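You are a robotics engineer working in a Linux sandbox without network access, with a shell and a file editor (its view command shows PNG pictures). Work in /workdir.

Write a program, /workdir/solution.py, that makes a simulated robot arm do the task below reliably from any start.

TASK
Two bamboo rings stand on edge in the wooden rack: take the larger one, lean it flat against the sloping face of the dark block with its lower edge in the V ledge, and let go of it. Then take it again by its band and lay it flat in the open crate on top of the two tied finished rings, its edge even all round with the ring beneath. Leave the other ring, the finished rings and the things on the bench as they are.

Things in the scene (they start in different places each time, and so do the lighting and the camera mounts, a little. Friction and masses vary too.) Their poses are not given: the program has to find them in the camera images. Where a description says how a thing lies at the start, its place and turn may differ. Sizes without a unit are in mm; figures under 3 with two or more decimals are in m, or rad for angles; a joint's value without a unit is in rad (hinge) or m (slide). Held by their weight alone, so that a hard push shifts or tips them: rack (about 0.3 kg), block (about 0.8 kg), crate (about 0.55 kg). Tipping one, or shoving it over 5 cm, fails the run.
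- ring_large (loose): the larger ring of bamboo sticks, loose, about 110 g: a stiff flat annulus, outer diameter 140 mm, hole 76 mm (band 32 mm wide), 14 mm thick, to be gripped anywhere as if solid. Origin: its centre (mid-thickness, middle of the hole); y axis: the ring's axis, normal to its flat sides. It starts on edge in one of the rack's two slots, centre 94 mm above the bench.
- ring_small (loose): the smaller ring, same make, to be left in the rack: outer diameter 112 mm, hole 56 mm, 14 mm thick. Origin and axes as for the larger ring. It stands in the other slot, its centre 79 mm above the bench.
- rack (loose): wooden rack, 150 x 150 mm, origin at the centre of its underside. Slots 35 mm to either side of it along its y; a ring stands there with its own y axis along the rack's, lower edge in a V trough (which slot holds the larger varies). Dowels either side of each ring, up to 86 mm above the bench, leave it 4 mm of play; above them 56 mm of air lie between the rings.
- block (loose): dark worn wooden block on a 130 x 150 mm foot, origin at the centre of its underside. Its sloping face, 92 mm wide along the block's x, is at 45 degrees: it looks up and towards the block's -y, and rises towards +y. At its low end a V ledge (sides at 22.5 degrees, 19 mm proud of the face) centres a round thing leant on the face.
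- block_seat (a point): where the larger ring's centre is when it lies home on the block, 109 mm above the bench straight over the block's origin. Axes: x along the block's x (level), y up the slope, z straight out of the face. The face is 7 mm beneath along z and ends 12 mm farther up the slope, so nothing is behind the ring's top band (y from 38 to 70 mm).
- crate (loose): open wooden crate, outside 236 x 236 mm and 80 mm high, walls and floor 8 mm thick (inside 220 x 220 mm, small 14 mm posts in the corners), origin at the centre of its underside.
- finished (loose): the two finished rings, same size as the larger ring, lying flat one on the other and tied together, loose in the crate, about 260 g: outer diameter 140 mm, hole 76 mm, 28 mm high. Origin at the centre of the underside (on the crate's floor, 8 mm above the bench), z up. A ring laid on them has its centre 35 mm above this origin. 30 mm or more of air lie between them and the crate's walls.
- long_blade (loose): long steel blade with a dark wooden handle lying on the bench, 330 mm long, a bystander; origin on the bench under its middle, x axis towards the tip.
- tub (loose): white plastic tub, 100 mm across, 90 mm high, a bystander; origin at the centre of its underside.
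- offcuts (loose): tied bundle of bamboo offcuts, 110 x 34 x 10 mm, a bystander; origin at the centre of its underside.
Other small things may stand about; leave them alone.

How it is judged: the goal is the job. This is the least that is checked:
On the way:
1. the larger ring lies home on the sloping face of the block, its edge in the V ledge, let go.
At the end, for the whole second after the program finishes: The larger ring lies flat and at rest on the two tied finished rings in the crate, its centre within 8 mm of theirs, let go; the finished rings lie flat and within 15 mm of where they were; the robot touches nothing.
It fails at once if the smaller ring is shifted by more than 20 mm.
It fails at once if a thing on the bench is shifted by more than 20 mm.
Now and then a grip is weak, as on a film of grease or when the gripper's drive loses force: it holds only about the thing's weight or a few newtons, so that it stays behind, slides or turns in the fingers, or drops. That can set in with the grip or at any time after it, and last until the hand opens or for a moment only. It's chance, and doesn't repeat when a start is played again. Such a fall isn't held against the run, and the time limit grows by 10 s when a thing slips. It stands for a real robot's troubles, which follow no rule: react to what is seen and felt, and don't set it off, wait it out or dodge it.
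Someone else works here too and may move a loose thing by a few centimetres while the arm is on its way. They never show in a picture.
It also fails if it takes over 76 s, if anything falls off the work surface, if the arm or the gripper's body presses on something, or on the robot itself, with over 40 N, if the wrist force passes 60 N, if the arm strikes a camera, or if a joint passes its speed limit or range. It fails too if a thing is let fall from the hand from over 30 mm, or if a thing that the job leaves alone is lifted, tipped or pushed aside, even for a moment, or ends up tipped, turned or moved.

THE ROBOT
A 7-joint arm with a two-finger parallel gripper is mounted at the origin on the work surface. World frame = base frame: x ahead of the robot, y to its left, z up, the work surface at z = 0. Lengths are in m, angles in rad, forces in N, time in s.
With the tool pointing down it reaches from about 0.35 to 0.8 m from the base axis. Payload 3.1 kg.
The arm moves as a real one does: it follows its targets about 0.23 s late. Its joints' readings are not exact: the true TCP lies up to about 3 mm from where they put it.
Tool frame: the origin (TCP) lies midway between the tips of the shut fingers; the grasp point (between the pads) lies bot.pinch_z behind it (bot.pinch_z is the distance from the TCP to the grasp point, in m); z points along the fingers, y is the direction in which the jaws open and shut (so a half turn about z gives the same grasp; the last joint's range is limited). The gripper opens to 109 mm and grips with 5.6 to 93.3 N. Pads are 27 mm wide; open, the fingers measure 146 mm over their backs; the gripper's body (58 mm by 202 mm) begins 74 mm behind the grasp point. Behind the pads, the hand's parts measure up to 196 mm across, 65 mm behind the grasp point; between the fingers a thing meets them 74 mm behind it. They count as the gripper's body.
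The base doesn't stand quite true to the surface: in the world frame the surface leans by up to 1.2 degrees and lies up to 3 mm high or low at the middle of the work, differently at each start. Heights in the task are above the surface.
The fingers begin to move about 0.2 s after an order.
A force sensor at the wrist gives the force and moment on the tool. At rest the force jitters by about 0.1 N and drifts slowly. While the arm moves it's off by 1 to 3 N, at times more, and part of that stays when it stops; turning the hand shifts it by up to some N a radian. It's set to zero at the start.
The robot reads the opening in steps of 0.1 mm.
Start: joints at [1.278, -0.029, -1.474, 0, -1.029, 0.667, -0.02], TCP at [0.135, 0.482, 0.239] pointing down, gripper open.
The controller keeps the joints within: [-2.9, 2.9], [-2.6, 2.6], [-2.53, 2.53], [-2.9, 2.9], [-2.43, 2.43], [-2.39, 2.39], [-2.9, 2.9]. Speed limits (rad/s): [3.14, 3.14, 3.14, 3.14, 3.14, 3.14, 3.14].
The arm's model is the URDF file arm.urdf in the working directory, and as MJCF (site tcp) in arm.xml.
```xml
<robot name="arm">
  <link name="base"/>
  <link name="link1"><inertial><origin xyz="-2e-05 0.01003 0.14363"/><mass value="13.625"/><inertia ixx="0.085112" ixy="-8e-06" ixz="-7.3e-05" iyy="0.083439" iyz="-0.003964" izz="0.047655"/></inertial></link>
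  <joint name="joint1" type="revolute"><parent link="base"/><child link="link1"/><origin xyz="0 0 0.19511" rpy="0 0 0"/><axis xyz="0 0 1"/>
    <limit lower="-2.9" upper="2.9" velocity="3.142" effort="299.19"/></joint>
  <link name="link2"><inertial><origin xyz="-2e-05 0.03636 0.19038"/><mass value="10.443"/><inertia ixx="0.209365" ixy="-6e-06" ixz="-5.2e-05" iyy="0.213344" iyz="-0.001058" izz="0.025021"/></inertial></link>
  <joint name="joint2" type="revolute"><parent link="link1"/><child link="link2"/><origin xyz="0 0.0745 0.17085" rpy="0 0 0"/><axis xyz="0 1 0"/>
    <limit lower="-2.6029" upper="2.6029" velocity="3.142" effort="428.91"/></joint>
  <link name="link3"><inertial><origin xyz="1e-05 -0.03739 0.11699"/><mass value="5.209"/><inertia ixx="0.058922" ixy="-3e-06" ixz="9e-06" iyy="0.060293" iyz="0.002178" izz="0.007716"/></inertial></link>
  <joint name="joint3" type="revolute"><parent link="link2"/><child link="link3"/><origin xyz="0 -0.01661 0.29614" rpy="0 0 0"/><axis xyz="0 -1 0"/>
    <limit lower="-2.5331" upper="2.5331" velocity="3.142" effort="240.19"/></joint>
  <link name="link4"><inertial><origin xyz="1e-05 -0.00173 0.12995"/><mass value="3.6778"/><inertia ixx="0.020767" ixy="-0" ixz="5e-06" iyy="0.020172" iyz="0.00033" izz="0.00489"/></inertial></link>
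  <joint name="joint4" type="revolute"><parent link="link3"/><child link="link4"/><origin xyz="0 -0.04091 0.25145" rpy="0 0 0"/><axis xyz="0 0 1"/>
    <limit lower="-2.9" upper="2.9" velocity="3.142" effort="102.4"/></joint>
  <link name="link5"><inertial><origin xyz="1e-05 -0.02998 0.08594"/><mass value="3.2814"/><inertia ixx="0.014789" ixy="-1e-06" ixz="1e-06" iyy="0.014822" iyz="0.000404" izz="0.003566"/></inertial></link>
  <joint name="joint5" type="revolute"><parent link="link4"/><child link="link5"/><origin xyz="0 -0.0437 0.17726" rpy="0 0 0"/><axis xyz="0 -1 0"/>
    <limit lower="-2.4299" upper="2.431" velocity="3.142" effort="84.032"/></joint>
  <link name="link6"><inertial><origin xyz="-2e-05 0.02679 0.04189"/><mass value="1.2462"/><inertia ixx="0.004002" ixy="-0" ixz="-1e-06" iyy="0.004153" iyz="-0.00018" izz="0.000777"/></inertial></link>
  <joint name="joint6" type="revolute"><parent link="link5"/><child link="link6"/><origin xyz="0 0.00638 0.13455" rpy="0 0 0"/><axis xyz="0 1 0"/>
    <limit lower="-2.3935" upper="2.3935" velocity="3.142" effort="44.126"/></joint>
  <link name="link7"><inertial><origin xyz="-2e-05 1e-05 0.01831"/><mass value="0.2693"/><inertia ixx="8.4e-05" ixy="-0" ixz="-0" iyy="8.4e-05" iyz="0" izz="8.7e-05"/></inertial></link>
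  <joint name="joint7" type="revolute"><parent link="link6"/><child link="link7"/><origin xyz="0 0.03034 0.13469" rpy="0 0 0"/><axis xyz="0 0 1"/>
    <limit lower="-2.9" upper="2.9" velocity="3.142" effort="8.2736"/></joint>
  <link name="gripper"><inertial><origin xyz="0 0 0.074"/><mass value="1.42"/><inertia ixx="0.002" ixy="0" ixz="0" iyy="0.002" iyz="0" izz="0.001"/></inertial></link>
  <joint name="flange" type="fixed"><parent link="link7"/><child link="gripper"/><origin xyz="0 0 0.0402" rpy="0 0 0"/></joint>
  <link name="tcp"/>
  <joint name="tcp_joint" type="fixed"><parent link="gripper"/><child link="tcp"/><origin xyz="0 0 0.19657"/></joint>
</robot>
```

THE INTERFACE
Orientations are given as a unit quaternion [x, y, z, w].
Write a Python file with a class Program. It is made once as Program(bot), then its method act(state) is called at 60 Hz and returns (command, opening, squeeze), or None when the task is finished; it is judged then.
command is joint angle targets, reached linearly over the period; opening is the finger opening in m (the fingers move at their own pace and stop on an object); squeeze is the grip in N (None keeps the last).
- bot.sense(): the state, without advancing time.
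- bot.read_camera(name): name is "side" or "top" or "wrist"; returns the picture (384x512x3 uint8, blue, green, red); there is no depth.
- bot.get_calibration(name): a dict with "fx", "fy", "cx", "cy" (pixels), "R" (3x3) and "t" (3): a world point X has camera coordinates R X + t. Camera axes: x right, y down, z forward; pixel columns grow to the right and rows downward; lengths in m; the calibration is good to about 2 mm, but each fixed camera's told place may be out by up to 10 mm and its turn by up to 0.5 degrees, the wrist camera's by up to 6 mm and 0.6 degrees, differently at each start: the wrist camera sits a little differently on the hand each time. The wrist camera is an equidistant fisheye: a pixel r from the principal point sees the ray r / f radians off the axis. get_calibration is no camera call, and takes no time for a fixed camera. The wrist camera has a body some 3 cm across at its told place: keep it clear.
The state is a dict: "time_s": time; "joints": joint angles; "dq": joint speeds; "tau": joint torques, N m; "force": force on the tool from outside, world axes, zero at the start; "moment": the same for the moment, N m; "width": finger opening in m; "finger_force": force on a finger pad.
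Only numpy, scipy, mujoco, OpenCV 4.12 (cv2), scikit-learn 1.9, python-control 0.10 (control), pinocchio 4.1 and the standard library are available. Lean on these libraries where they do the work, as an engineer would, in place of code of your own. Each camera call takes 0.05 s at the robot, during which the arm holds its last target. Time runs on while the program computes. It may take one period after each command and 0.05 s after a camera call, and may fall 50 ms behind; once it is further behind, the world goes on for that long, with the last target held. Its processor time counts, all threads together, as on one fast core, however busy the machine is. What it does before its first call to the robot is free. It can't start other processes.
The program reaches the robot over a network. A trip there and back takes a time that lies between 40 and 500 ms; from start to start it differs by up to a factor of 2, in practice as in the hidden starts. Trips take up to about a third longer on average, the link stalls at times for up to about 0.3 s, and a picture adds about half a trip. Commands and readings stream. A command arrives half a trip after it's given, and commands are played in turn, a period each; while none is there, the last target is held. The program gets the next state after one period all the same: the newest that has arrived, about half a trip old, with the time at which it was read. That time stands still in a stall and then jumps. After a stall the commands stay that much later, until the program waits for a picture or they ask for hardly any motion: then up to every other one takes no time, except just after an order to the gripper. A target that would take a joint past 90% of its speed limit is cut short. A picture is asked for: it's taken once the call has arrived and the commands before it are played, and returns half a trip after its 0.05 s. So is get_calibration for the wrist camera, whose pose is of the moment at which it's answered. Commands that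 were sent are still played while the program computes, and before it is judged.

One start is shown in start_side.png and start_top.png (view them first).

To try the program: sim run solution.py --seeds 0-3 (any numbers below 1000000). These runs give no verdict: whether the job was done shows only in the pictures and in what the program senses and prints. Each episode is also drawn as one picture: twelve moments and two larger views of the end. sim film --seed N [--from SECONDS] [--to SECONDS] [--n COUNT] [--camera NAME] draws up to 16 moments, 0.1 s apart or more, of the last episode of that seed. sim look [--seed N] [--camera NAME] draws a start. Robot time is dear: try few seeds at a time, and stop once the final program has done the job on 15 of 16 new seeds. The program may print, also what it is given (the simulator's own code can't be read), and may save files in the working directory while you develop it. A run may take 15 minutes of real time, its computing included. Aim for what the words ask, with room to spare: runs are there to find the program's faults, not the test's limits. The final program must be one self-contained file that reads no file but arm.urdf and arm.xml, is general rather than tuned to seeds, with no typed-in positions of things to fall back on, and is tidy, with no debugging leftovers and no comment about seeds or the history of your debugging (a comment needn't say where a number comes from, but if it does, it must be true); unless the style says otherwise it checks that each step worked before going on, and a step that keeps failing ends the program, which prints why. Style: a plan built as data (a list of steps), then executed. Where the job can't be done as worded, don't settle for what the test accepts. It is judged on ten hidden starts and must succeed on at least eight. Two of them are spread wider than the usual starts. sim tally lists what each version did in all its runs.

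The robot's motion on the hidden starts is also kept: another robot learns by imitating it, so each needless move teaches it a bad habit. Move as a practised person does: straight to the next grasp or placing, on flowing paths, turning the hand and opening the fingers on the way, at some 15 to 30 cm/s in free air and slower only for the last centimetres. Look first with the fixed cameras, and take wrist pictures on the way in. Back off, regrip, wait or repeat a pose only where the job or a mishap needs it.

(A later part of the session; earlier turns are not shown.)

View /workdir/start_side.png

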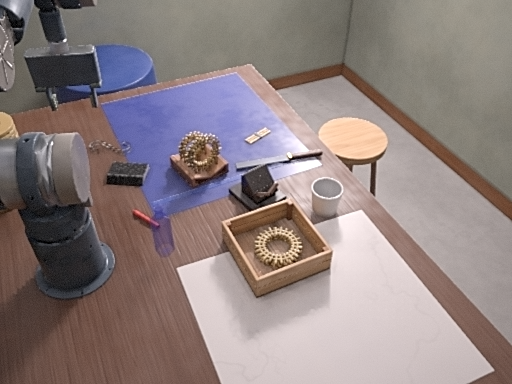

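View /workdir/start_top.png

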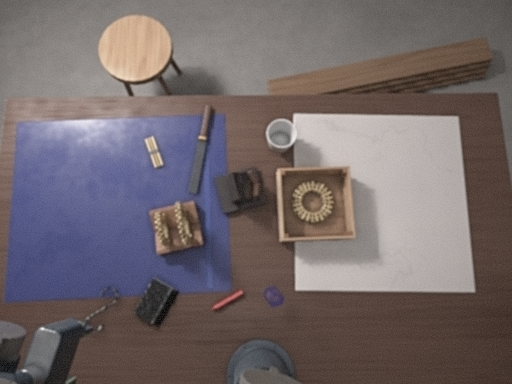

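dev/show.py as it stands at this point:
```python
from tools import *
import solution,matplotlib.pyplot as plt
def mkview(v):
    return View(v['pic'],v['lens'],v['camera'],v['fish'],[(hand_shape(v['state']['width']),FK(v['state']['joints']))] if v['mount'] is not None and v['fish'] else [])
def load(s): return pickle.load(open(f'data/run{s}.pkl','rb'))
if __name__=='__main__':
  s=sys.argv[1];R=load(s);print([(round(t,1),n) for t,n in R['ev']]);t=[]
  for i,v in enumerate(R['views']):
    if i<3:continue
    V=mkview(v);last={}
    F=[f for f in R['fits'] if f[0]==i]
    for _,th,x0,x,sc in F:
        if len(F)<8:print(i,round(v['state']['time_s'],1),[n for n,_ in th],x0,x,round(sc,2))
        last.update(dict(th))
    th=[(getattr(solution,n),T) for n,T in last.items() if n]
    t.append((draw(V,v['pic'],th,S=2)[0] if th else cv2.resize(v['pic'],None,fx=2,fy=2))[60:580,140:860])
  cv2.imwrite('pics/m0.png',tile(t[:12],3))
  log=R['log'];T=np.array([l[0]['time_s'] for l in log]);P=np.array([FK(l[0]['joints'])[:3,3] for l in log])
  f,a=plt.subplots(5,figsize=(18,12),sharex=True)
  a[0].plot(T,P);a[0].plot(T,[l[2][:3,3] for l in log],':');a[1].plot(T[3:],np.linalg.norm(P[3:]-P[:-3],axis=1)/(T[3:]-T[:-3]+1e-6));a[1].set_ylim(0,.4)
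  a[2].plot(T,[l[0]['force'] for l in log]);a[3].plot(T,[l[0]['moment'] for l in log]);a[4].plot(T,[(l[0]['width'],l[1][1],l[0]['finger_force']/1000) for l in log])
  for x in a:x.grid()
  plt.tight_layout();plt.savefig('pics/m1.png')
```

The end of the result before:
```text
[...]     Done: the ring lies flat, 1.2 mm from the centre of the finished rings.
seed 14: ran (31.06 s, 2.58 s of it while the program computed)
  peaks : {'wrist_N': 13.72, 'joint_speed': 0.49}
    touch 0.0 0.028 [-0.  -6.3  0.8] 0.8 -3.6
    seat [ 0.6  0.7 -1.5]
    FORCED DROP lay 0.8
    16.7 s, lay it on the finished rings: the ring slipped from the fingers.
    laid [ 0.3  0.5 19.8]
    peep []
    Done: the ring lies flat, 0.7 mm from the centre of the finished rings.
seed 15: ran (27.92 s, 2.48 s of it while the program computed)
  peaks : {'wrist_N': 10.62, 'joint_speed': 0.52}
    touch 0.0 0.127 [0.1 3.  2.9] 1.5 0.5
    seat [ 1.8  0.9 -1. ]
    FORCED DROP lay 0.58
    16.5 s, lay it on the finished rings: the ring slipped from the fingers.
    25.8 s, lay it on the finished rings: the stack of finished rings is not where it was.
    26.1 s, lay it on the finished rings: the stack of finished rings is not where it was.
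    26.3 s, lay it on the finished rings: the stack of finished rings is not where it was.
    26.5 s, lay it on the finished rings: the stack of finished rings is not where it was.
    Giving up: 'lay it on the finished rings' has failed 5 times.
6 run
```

```bash
cd /workdir; for s in 10 11 14 15; do python dev/show.py $s >data/show$s.txt; cp pics/m0.png pics/v$s.png; cp pics/m1.png pics/f$s.png; done; cat data/show11.txt; tail -12 data/show15.txt
```

View /workdir/pics/v11.png

View /workdir/pics/f11.png

View /workdir/pics/v15.png

View /workdir/pics/v10.png

View /workdir/pics/v14.png

```text
[(0.0, 'look over the bench'), (0.5, 'go to the ring'), (3.6, 'take it'), (5.7, 'lean it on the block'), (8.0, 'go to the ring'), (13.7, 'take it'), (16.1, 'lean it on the block'), (16.9, 'go to the ring'), (17.5, 'take it'), (19.7, 'lean it on the block'), (24.2, 'check that it lies home'), (25.5, 'go to the ring'), (25.5, 'take it'), (28.1, 'go to the ring'), (29.4, 'go to the ring'), (35.1, 'take it'), (37.4, 'lean it on the block'), (42.0, 'check that it lies home'), (43.3, 'go to its band'), (43.3, 'take it by its band'), (45.0, 'lay it on the finished rings'), (49.8, 'check that it lies even')]
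3 3.6 ['RACK', 'LARGE', 'SMALL'] [ 0.4606  0.4074 -0.      0.0136] [ 0.475   0.4132 -0.0034  0.0081] 0.46
3 3.6 ['RACK', 'LARGE', 'SMALL'] [ 0.4606  0.4074 -0.      3.1552] [0.4751 0.4117 0.0042 3.1563] 0.3
3 3.6 ['LARGE', 'LARGE_HOOPS'] [0. 0. 0. 0. 0.] [ 0.0004 -0.0002 -0.0014 -0.0058 -0.0056] 0.32
6 13.7 ['LARGE', 'LARGE_HOOPS'] [0. 0. 0. 0. 0.] [-0.0021 -0.0008 -0.0013  0.0118 -0.2228] 0.47
6 13.7 ['LARGE', 'LARGE_HOOPS'] [0. 0. 0. 0. 0.] [ 0.0022  0.0008  0.0038  0.0049 -0.0475] 0.42
7 17.5 ['LARGE', 'LARGE_HOOPS'] [0. 0. 0. 0. 0.] [-0.0011 -0.0037  0.0005 -0.01    0.0014] 0.59
7 17.5 ['LARGE', 'LARGE_HOOPS'] [0. 0. 0. 0. 0.] [-0.      0.     -0.     -0.0027 -0.0006] 0.59
8 22.4 ['LARGE', 'LARGE_HOOPS'] [0. 0. 0. 0. 0.] [-0.001   0.002   0.0024  0.0153  0.0561] 0.42
8 22.4 ['BLOCK'] [ 0.4825 -0.0741 -0.0016 -0.1815] [ 0.4812 -0.0745 -0.0004 -0.1747] 0.49
9 23.8 ['BLOCK'] [ 0.4812 -0.0745 -0.0004 -0.1747] [ 0.4816 -0.0737  0.0001 -0.1864] 0.51
10 25.5 ['BLOCK', 'LARGE', 'LARGE_HOOPS'] [ 0.4816 -0.0737  0.0001 -0.1864] [ 0.4806 -0.0733 -0.0016 -0.1792] 0.36
10 25.5 ['LARGE', 'LARGE_HOOPS'] [0. 0. 0. 0. 0.] [-0.0026  0.0004  0.0013 -0.2556  0.0724] 0.5
10 25.5 ['BLOCK'] [ 0.4806 -0.0733 -0.0016 -0.1792] [ 0.4806 -0.0744 -0.0016 -0.1837] 0.48
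11 29.4 ['BLOCK', 'LARGE', 'LARGE_HOOPS'] [ 0.4806 -0.0744 -0.0016 -0.1837] [ 0.482  -0.0751  0.0027 -0.1847] 0.17
14 35.1 ['LARGE', 'LARGE_HOOPS'] [0. 0. 0. 0. 0.] [-0.0012  0.0024  0.0002  0.0147 -0.0023] 0.46
14 35.1 ['LARGE', 'LARGE_HOOPS'] [0. 0. 0. 0. 0.] [ 0.0001 -0.0002  0.0001 -0.0069  0.0016] 0.4
15 39.9 ['LARGE', 'LARGE_HOOPS'] [0. 0. 0. 0. 0.] [ 0.0019  0.0022  0.0013 -0.008  -0.0077] 0.42
15 39.9 ['BLOCK'] [ 0.4833 -0.0733  0.0009 -0.1953] [ 0.4821 -0.0737 -0.     -0.1906] 0.5
16 41.6 ['BLOCK'] [ 0.4821 -0.0737 -0.     -0.1906] [ 0.4811 -0.0754  0.0004 -0.1831] 0.51
17 43.3 ['BLOCK', 'LARGE', 'LARGE_HOOPS'] [ 0.4811 -0.0754  0.0004 -0.1831] [ 0.481  -0.0749  0.0014 -0.1881] 0.47
17 43.3 ['LARGE', 'LARGE_HOOPS'] [0. 0. 0. 0. 0.] [ 0.      0.0001 -0.0003 -0.0127 -0.0077] 0.47
17 43.3 ['BLOCK'] [ 0.481  -0.0749  0.0014 -0.1881] [ 0.4803 -0.0769  0.0014 -0.1861] 0.46
18 47.2 ['LARGE', 'LARGE_HOOPS'] [0. 0. 0. 0. 0.] [-0.0005  0.0015 -0.0016  0.0078 -0.0052] 0.56
18 47.2 ['FINISHED', 'FINISHED_HOOPS'] [ 0.4246 -0.3802  0.    ] [ 0.44   -0.382   0.0018] 0.57
18 47.2 ['CRATE'] [ 0.4448 -0.3936  0.0014 -1.5064] [ 0.4487 -0.3903  0.0018 -1.4521] 0.44
19 51.2 ['LARGE', 'LARGE_HOOPS'] [0. 0. 0. 0. 0.] [ 0.0008 -0.0009  0.003  -0.007  -0.052 ] 0.62
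19 51.2 ['FINISHED', 'FINISHED_HOOPS'] [ 0.464  -0.382   0.0018] [ 0.4473 -0.3826  0.0017] 0.15
19 51.2 ['FINISHED', 'FINISHED_HOOPS'] [ 0.452  -0.3612  0.0018] [ 0.4434 -0.3757  0.0017] 0.24
19 51.2 ['FINISHED', 'FINISHED_HOOPS'] [ 0.428  -0.3612  0.0018] [ 0.4385 -0.3748  0.0017] 0.13
19 51.2 ['FINISHED', 'FINISHED_HOOPS'] [ 0.416  -0.382   0.0018] [ 0.426  -0.3798  0.0017] 0.01
19 51.2 ['FINISHED', 'FINISHED_HOOPS'] [ 0.428  -0.4028  0.0018] [ 0.4338 -0.3853  0.0018] 0.05
19 51.2 ['FINISHED', 'FINISHED_HOOPS'] [ 0.452  -0.4028  0.0018] [ 0.4437 -0.3819  0.0018] 0.18
6 13.4 ['LARGE', 'LARGE_HOOPS'] [0. 0. 0. 0. 0.] [ 0.0002 -0.     -0.0001  0.0057  0.016 ] 0.51
6 13.4 ['BLOCK'] [ 0.6497 -0.0652  0.0003 -0.2445] [ 0.6478 -0.0661  0.0003 -0.2197] 0.44
9 22.0 ['LARGE', 'LARGE_HOOPS'] [0. 0. 0. 0. 0.] [ 0.0005 -0.0012  0.0046 -0.0036  0.1199] 0.44
9 22.0 ['LARGE', 'LARGE_HOOPS'] [0. 0. 0. 0. 0.] [ 0.0002 -0.0002 -0.0031  0.004  -0.0029] 0.35
10 25.8 ['LARGE', 'LARGE_HOOPS'] [0. 0. 0. 0. 0.] [ 0.0007  0.0003  0.0039 -0.0097  0.0582] 0.59
10 25.8 ['FINISHED', 'FINISHED_HOOPS'] [ 0.5326 -0.398   0.    ] [ 0.5341 -0.4564  0.0098] 0.02
11 26.1 ['LARGE', 'LARGE_HOOPS'] [0. 0. 0. 0. 0.] [ 0.0002  0.0001 -0.0001 -0.0045 -0.0223] 0.57
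11 26.1 ['FINISHED', 'FINISHED_HOOPS'] [ 0.5326 -0.398   0.    ] [ 0.5334 -0.4616  0.0099] 0.01
12 26.3 ['LARGE', 'LARGE_HOOPS'] [0. 0. 0. 0. 0.] [ 0.0001  0.     -0.0002 -0.0029 -0.0114] 0.57
12 26.3 ['FINISHED', 'FINISHED_HOOPS'] [ 0.5326 -0.398   0.    ] [ 0.5341 -0.4616  0.0098] 0.02
13 26.5 ['LARGE', 'LARGE_HOOPS'] [0. 0. 0. 0. 0.] [ 0.     -0.     -0.0002 -0.0019 -0.0061] 0.57
13 26.5 ['FINISHED', 'FINISHED_HOOPS'] [ 0.5326 -0.398   0.    ] [ 0.5334 -0.4615  0.0099] 0.02
```

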